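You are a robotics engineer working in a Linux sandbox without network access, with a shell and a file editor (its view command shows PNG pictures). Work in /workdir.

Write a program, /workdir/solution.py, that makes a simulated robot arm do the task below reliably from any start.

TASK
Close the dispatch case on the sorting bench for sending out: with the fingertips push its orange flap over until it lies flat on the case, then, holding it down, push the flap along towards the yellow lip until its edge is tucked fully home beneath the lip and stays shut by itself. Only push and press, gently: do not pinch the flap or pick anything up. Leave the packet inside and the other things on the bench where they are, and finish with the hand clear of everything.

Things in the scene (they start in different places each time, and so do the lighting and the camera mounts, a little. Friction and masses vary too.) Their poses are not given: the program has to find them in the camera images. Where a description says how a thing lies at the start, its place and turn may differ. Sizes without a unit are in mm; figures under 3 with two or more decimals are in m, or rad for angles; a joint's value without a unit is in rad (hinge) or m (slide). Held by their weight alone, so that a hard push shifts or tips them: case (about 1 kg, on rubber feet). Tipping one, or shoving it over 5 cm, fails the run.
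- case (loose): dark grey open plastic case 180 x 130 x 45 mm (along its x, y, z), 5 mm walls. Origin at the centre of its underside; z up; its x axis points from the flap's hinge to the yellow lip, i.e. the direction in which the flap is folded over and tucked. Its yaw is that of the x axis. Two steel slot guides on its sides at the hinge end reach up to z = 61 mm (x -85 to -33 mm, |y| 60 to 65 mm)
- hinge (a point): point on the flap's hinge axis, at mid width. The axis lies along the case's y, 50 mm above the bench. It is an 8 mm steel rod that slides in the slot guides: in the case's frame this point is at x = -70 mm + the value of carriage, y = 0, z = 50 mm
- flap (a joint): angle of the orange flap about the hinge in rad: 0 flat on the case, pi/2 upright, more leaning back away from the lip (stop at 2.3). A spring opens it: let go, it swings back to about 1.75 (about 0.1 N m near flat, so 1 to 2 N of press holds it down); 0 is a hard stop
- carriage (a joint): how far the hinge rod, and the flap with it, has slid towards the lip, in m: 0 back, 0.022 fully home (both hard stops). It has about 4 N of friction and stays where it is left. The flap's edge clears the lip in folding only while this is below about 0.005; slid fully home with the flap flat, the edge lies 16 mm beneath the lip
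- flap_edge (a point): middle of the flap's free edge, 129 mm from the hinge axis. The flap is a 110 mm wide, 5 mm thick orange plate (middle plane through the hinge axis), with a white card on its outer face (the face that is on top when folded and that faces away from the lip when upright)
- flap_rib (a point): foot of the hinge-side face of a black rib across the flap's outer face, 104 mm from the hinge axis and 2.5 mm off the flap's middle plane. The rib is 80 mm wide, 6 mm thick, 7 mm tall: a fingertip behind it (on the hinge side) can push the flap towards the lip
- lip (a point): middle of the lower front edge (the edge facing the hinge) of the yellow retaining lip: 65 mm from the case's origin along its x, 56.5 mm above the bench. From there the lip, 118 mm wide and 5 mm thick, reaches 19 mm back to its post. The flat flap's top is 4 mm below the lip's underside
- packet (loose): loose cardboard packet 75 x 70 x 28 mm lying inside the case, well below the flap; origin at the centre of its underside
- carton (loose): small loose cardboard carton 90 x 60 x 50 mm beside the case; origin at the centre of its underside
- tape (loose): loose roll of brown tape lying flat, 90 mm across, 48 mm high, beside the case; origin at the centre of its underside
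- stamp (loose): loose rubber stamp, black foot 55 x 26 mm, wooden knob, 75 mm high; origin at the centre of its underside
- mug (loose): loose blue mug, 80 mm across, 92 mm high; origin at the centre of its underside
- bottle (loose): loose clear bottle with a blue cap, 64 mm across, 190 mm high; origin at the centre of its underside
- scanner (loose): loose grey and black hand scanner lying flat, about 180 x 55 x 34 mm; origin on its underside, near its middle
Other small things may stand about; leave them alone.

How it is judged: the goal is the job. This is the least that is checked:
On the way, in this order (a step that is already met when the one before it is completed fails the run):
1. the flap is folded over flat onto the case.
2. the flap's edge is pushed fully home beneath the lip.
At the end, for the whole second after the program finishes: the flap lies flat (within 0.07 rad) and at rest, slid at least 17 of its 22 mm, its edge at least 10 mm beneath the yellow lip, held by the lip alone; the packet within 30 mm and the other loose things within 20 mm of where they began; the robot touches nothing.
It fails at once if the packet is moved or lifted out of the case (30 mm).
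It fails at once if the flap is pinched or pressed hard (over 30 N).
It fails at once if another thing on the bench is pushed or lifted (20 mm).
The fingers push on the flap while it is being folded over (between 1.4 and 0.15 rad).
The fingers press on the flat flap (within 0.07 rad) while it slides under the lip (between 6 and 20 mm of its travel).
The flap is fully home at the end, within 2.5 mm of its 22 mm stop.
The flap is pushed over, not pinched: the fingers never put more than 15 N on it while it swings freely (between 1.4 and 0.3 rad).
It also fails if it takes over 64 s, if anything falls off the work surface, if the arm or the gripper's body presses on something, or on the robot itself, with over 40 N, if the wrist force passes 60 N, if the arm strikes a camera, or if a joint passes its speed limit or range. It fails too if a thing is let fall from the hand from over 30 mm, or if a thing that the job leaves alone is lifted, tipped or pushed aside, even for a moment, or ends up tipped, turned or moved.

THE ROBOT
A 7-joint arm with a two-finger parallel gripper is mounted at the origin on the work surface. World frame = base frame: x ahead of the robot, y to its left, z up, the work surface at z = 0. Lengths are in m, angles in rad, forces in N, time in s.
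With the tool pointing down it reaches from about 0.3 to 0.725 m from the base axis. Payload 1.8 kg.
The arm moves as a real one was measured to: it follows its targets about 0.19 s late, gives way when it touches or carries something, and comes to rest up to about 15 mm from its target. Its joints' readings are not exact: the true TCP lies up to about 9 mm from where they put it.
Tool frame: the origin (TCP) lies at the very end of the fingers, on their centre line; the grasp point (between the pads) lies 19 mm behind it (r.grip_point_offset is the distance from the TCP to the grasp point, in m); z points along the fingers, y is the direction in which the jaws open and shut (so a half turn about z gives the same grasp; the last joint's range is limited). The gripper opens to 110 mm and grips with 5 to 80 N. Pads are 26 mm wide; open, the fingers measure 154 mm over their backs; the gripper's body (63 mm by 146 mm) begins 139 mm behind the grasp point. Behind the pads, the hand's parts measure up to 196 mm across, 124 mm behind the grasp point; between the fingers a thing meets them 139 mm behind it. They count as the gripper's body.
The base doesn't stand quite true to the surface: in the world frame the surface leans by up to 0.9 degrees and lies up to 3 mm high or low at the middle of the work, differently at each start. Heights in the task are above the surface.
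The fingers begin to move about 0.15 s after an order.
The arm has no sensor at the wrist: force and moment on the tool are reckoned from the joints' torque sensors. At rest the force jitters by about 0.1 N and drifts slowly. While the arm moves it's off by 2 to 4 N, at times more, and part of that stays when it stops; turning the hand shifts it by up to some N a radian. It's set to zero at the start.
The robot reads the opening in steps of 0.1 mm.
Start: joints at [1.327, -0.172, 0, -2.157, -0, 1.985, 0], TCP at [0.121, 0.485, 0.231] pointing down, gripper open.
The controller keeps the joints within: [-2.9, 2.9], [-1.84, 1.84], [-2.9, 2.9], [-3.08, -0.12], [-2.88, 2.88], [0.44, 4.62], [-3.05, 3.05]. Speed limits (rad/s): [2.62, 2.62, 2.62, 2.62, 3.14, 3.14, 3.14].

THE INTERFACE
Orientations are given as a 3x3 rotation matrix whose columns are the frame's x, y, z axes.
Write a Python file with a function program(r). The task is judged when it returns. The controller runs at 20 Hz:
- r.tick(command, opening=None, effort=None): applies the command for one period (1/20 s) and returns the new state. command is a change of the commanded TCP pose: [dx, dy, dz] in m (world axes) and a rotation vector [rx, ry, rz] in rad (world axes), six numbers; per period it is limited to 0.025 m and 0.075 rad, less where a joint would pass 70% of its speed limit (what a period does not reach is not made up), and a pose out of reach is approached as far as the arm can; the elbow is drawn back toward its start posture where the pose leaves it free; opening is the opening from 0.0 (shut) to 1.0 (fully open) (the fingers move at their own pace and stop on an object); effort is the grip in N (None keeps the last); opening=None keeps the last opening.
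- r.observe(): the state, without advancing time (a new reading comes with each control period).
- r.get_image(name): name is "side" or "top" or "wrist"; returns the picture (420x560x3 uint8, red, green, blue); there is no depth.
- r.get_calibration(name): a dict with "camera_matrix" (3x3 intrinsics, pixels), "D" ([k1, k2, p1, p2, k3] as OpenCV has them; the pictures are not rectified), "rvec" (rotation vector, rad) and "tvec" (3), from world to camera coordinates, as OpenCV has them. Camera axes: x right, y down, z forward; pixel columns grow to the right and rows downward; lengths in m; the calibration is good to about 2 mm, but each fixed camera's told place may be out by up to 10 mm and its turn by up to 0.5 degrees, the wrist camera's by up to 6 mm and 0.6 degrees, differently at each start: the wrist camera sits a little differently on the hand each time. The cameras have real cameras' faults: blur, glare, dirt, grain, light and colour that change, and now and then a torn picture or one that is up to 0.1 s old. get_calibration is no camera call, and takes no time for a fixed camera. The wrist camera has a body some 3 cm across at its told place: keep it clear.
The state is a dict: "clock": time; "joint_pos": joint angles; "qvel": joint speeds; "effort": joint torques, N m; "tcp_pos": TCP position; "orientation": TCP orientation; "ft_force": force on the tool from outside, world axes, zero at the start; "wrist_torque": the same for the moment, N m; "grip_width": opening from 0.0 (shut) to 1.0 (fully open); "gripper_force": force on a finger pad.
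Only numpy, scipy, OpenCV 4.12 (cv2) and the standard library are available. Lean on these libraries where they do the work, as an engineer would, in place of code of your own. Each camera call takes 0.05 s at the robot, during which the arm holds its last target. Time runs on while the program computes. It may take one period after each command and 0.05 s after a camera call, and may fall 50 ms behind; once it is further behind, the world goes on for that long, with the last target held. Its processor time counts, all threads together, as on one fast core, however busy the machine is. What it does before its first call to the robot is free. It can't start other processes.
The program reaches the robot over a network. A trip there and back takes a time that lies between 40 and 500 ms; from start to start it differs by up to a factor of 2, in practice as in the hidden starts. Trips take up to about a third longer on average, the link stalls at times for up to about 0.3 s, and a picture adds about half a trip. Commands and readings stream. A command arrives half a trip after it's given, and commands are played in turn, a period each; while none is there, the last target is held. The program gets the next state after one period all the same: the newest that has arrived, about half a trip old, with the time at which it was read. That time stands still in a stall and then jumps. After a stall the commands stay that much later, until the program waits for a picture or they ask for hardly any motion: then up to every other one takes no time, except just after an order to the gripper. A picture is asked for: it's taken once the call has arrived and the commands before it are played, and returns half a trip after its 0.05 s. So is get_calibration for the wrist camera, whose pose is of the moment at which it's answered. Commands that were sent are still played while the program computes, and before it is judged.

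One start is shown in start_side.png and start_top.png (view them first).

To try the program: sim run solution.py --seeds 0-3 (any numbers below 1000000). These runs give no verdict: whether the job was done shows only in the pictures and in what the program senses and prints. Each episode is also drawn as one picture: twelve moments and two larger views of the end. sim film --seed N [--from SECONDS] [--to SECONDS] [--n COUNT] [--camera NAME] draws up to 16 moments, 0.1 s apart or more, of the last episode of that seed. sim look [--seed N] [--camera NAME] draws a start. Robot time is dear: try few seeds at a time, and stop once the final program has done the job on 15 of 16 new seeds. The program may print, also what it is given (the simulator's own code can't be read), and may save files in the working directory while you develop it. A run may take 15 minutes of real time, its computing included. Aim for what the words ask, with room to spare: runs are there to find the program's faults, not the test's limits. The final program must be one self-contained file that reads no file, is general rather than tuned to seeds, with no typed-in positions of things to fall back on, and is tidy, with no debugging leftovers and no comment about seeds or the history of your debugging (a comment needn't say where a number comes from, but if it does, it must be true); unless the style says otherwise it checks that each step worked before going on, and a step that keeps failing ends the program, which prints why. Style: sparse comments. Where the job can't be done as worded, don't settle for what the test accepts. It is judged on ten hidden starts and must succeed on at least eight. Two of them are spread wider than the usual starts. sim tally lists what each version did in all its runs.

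View /workdir/start_side.png

View /workdir/start_top.png

```bash
cd /workdir; ls -la; sim --help; sim run --help; sim look --help; sim film --help; nproc; python3 -V
```

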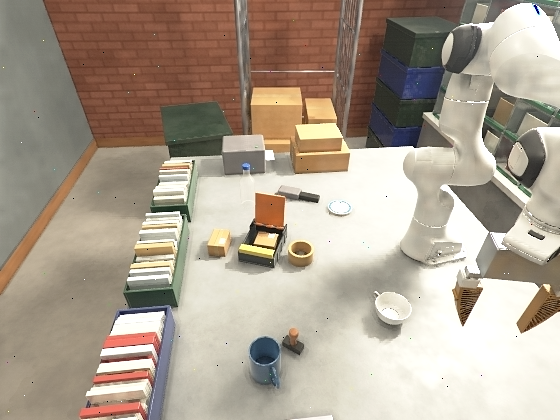

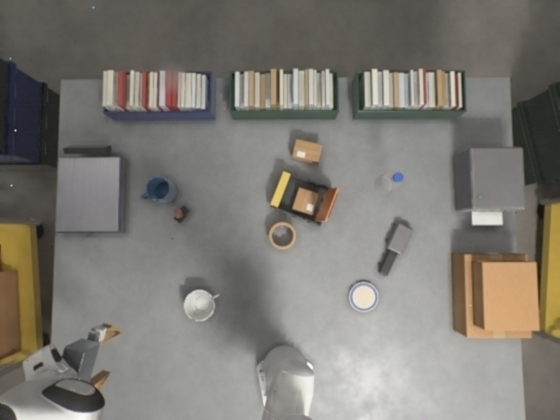

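```text
total 552
drwxr-xr-x  3 agent agent   4096 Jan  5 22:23 .
drwxr-xr-x 23 root  root    4096 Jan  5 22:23 ..
drwxr-xr-x  2 agent agent   4096 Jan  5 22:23 pics
-rw-r--r--  1 agent agent 320587 Jan  1  1970 start_side.png
-rw-r--r--  1 agent agent 225645 Jan  1  1970 start_top.png
usage: sim [-h] {run,look,film,tally} ...

positional arguments:
  {run,look,film,tally}

options:
  -h, --help            show this help message and exit
usage: sim run [-h] [--seeds SEEDS] [--film] program

positional arguments:
  program

options:
  -h, --help     show this help message and exit
  --seeds SEEDS
  --film
usage: sim look [-h] [--seed SEED] [--camera CAMERA]

options:
  -h, --help       show this help message and exit
  --seed SEED
  --camera CAMERA
usage: sim film [-h] [--seed SEED] [--from START] [--to STOP] [--n N]
                [--camera CAMERA]

options:
  -h, --help       show this help message and exit
  --seed SEED
  --from START
  --to STOP
  --n N
  --camera CAMERA
4
Python 3.13.15
```

```bash
cd /workdir; for s in 0 1 2 3 4 5 6 7 8 9 10 11; do sim look --seed $s --camera top; done; sim look --seed 0 --camera wrist; sim look --seed 1; ls pics; python3 -c "import cv2,scipy,matplotlib;print(cv2.__version__)"
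```

```text
picture: /workdir/pics/look_1.png
picture: /workdir/pics/look_2.png
picture: /workdir/pics/look_3.png
picture: /workdir/pics/look_4.png
picture: /workdir/pics/look_5.png
picture: /workdir/pics/look_6.png
picture: /workdir/pics/look_7.png
picture: /workdir/pics/look_8.png
picture: /workdir/pics/look_9.png
picture: /workdir/pics/look_10.png
picture: /workdir/pics/look_11.png
picture: /workdir/pics/look_12.png
picture: /workdir/pics/look_13.png
picture: /workdir/pics/look_14.png
look_1.png
look_10.png
look_11.png
look_12.png
look_13.png
look_14.png
look_2.png
look_3.png
look_4.png
look_5.png
look_6.png
look_7.png
look_8.png
look_9.png
Traceback (most recent call last):
  File "<string>", line 1, in <module>
    import cv2,scipy,matplotlib;print(cv2.__version__)
    ^^^^^^^^^^^^^^^^^^^^^^^^^^^
ModuleNotFoundError: No module named 'matplotlib'
```

```bash
cd /workdir; python3 -c "
import cv2,numpy as np
I=[cv2.imread(f'pics/look_{i}.png') for i in range(1,15)]
print([i.shape for i in I])
cv2.imwrite('m.png',np.vstack([np.hstack(I[k*3:k*3+3]) for k in range(4)]))"
```

View /workdir/m.png

View /workdir/pics/look_13.png

```text
[(420, 560, 3), (420, 560, 3), (420, 560, 3), (420, 560, 3), (420, 560, 3), (420, 560, 3), (420, 560, 3), (420, 560, 3), (420, 560, 3), (420, 560, 3), (420, 560, 3), (420, 560, 3), (420, 560, 3), (420, 560, 3)]
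```

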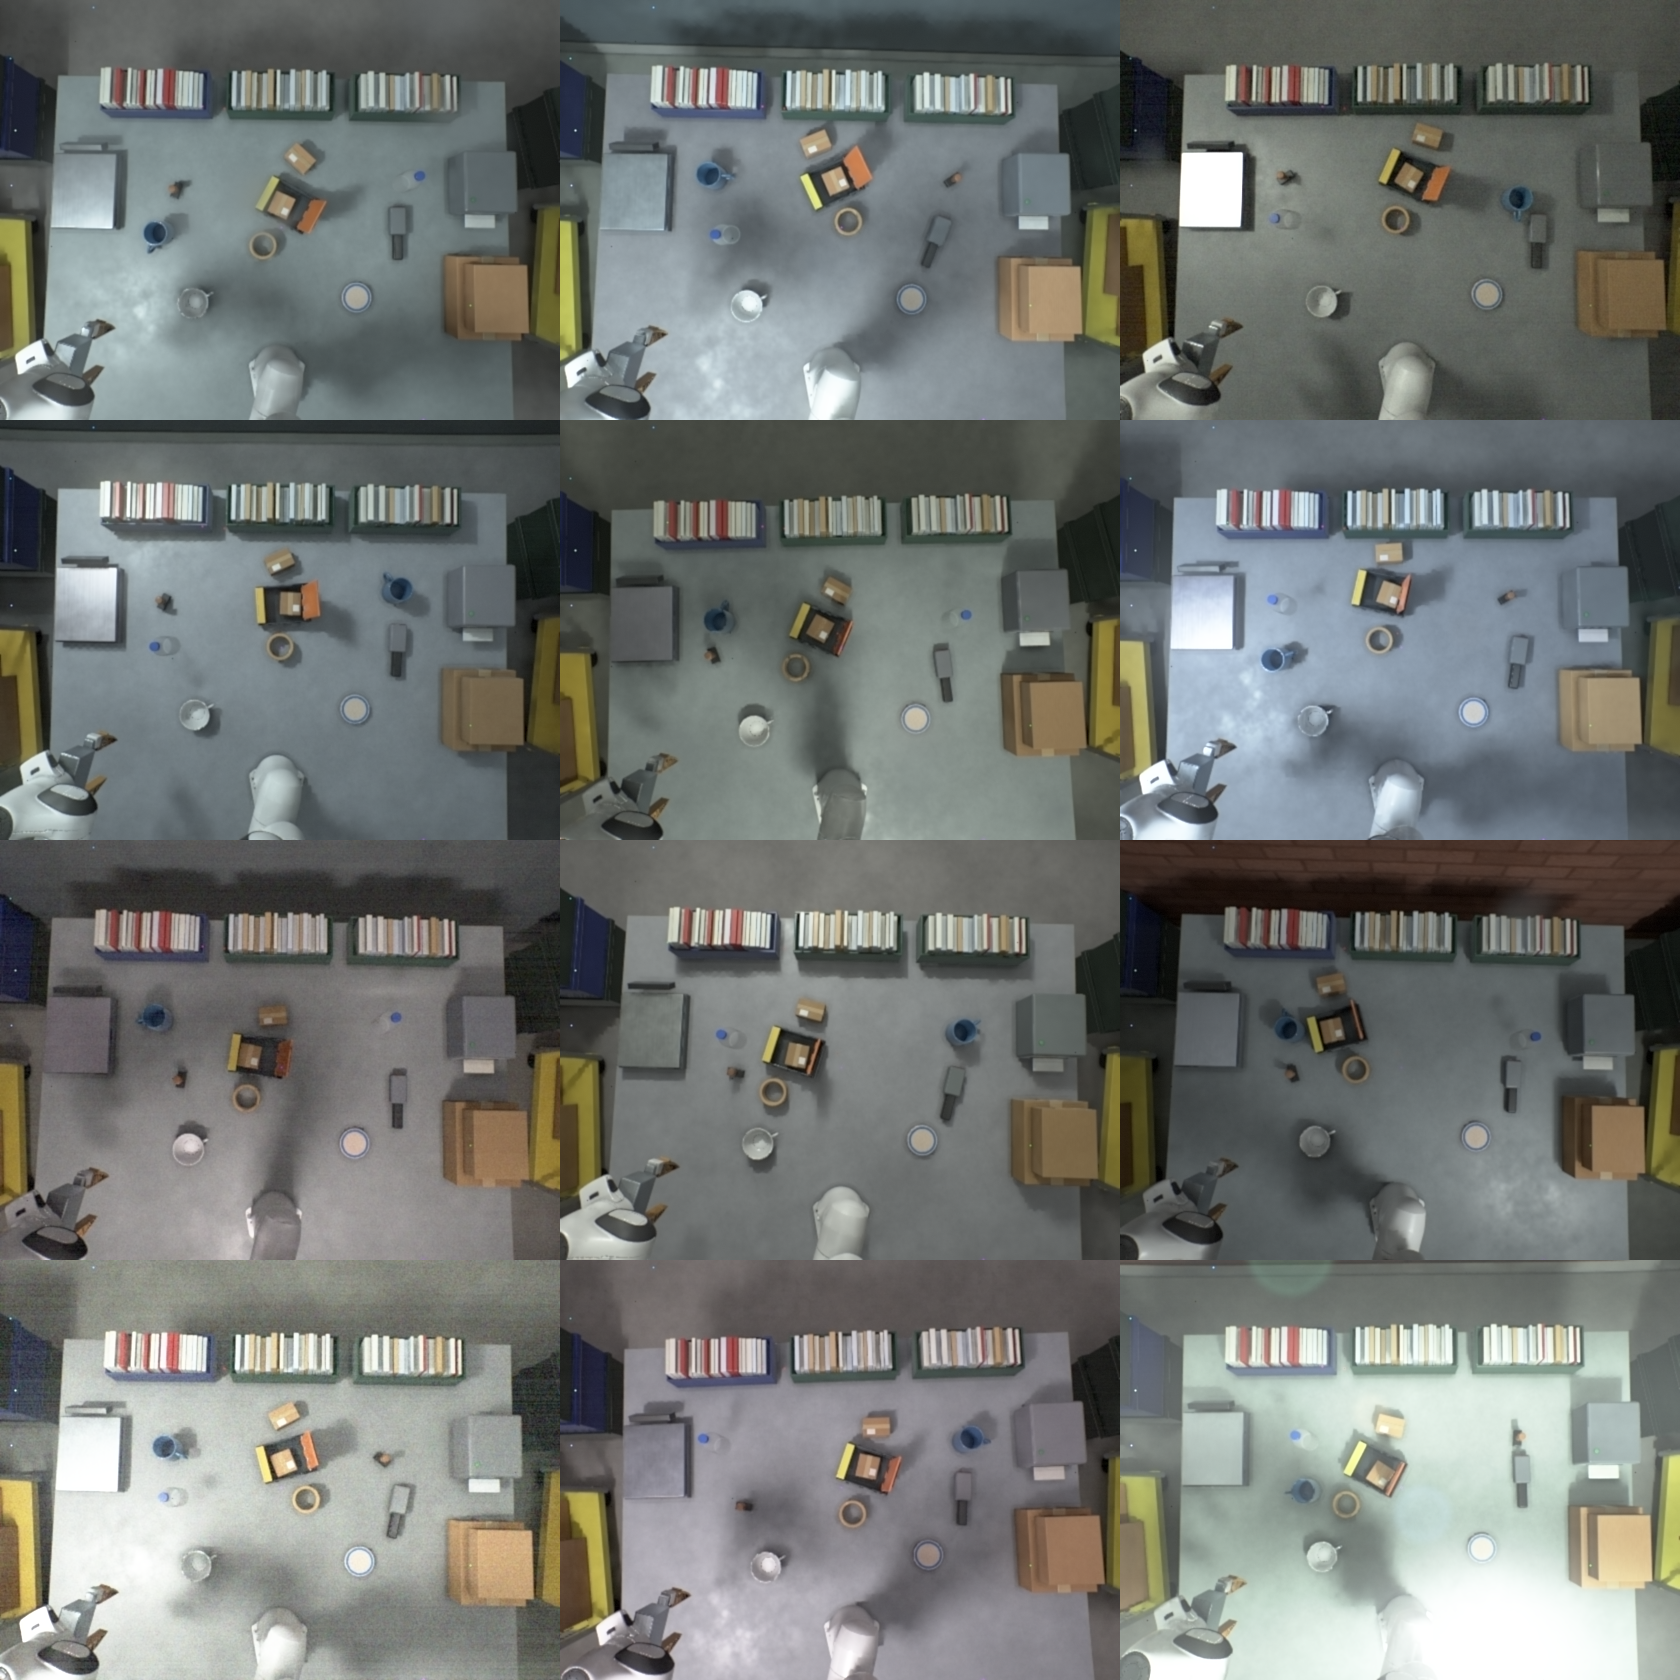

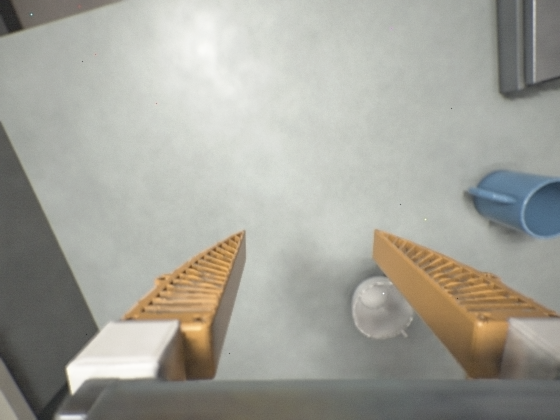

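```bash
cd /workdir; mkdir -p d; cat > probe.py <<'E'
import numpy as np, cv2, pickle, time
from scipy.spatial.transform import Rotation as Rot
np.set_printoptions(precision=4,suppress=True,linewidth=200)
def program(r):
    D={}
    s=r.observe(); print(s)
    for n in ('top','side','wrist'):
        D[n]=(r.get_image(n),r.get_calibration(n),r.observe()); print(n,D[n][1],r.observe()['clock'])
    im,c,_=D['wrist']; Rc=cv2.Rodrigues(np.array(c['rvec']))[0]; pc=-Rc.T@np.array(c['tvec'])
    R0=np.array(s['orientation']); print('cam in tool',R0.T@(pc-s['tcp_pos']),R0.T@Rc.T)
    im,c,_=D['top']
    xs=np.arange(.3,.75,.002); ys=np.arange(-.3,.3,.002)
    P=np.stack(np.broadcast_arrays(xs[:,None],ys[None],.0615),-1)
    uv=cv2.projectPoints(P.reshape(-1,3),np.array(c['rvec']),np.array(c['tvec']),np.array(c['camera_matrix']),np.array(c['D']))[0].reshape(len(xs),len(ys),2).astype('f4')
    h=cv2.cvtColor(cv2.remap(im,uv,None,1),cv2.COLOR_RGB2HSV)
    m=cv2.inRange(h,(21,110,70),(38,255,255))
    n,l,st,_=cv2.connectedComponentsWithStats(m); k=1+st[1:,4].argmax()
    q=P[l==k][:,:2]; lip=q.mean(0); ax=np.linalg.eigh(np.cov(q.T))[1][:,0]; ax*=np.sign(ax[1]); print(lip,ax)
    X=np.r_[ax,0]; O=np.r_[lip,0]-.0775*X
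    sg=np.sign((R0.T@(pc-s['tcp_pos']))[0])
    Z=np.array([0,0,-1.]); Rg=np.c_[sg*X,np.cross(Z,sg*X),Z]
    cp=np.array(s['tcp_pos']); cR=R0; log=[]
    def go(p,T,w=1.):
        nonlocal cp,cR
        N=int(T*20); d=np.r_[p-cp,Rot.from_matrix(Rg@cR.T).as_rotvec()]
        u=np.linspace(0,1,N+1); u=u*u*(3-2*u); p0=cp
        for a,b in zip(np.r_[np.diff(u),np.zeros(int(w*20))],np.r_[u[1:],np.ones(99)]):
            s=r.tick(d*a,opening=0.,effort=20); log.append((p0+d[:3]*b,s))
        cp=p;cR=Rg
        print(s['clock'],'err',s['tcp_pos']-p,Rot.from_matrix(s['orientation']@Rg.T).as_rotvec(),'F',s['ft_force'],s['joint_pos'])
    def snap(k): D[k]=(r.get_image('wrist'),r.get_calibration('wrist'),r.observe())
    go(cp+[0,0,.05],.7,0)
    go(O-.02*X+[0,0,.27],3);snap('a')
    go(O-.08*X+[0,0,.24],1.5);snap('b')
    go(O-.15*X+[0,0,.22],1.5);snap('c')
    go(O-.16*X+[0,0,.14],1.5);snap('d');D['s2']=(r.get_image('side'),)
    go(O-.16*X+[0,0,.11],3)
    go(O-.14*X+[0,0,.11],3)
    go(O-.16*X+[0,0,.14],3)
    D['log']=log;D['O']=O;D['X']=X
    pickle.dump(D,open('d/probe.pk','wb'))
E
sim run probe.py --seeds 0; python3 -c "
import pickle,cv2,numpy as np
D=pickle.load(open('d/probe.pk','rb'))
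cv2.imwrite('m.png',cv2.resize(np.vstack([np.hstack([D[k][0] for k in ks]) for ks in ('ab','cd')])[...,::-1],None,fx=1.5,fy=1.5))"
```

View /workdir/m.png

```text
seed 0: stopped at 1.22 s: the program stopped with an error, or used up its computing time (1.22 s)
  peaks (forces smoothed over 0.04 s; joint_speed as a share of its limit): {'wrist_N': 0.05, 'joint_speed': 0.0}
  printed:
    Traceback (most recent call last):
      File "/workdir/probe.py", line 17, in program
        n,l,st,_=cv2.connectedComponentsWithStats(m); k=1+st[1:,4].argmax()
                                                          ~~~~~~~~~~~~~~~^^
    ValueError: attempt to get argmax of an empty sequence
    {'clock': 0.0, 'joint_pos': array([ 1.327 , -0.1727, -0.0016, -2.156 , -0.    ,  1.9855,  0.    ]), 'qvel': array([-0.0012,  0.0004, -0.0008,  0.0003,  0.0008,  0.0012,  0.    ]), 'effort': array([  0.1131, -27.0148,   0.025 ,  24.835 ,   0.7369,   2.5448,  -0.0407]), 'tcp_pos': array([0.1216, 0.4856, 0.232 ]), 'orientation': array([[ 0.2429,  0.97  ,  0.0003],
           [ 0.97  , -0.2429,  0.0022],
           [ 0.0022, -0.0003, -1.    ]]), 'ft_force': array([0., 0., 0.]), 'wrist_torque': array([-0.0015, -0.001 , -0.0022]), 'gripper_force': 0.0, 'grip_width': 0.9998552036199095}
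    top {'camera_matrix': array([[384.58,   0.  , 279.5 ],
           [  0.  , 384.58, 209.5 ],
           [  0.  ,   0.  ,   1.  ]]), 'D': array([-0.05,  0.06,  0.  ,  0.  ,  0.  ]), 'rvec': array([ 2.1939, -2.1765,  0.0568]), 'tvec': array([-0.0065,  0.5285,  1.3033])} 0.2333
    side {'camera_matrix': array([[349.5625,   0.    , 278.275 ],
           [  0.    , 349.5625, 225.8625],
           [  0.    ,   0.    ,   1.    ]]), 'D': array([0.0319, 0.    , 0.    , 0.    , 0.    ]), 'rvec': array([ 0.1466,  2.8028, -1.3065]), 'tvec': array([0.519 , 0.063 , 1.2754])} 0.6083
    wrist {'camera_matrix': array([[268.6833,   0.    , 279.5   ],
           [  0.    , 283.0333, 209.5   ],
           [  0.    ,   0.    ,   1.    ]]), 'D': array([0.0112, 0.0008, 0.    , 0.    , 0.    ]), 'rvec': array([-2.8828,  0.3537,  0.0421]), 'tvec': array([0.0235, 0.4569, 0.5777])} 1.1167
    cam in tool [ 0.0804 -0.0244 -0.2211] [[ 0.0012 -0.9711 -0.2385]
     [ 1.      0.001   0.0008]
     [-0.0005 -0.2385  0.9711]]
1 run
Traceback (most recent call last):
  File "<string>", line 3, in <module>
    D=pickle.load(open('d/probe.pk','rb'))
                  ~~~~^^^^^^^^^^^^^^^^^^^
FileNotFoundError: [Errno 2] No such file or directory: 'd/probe.pk'
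```

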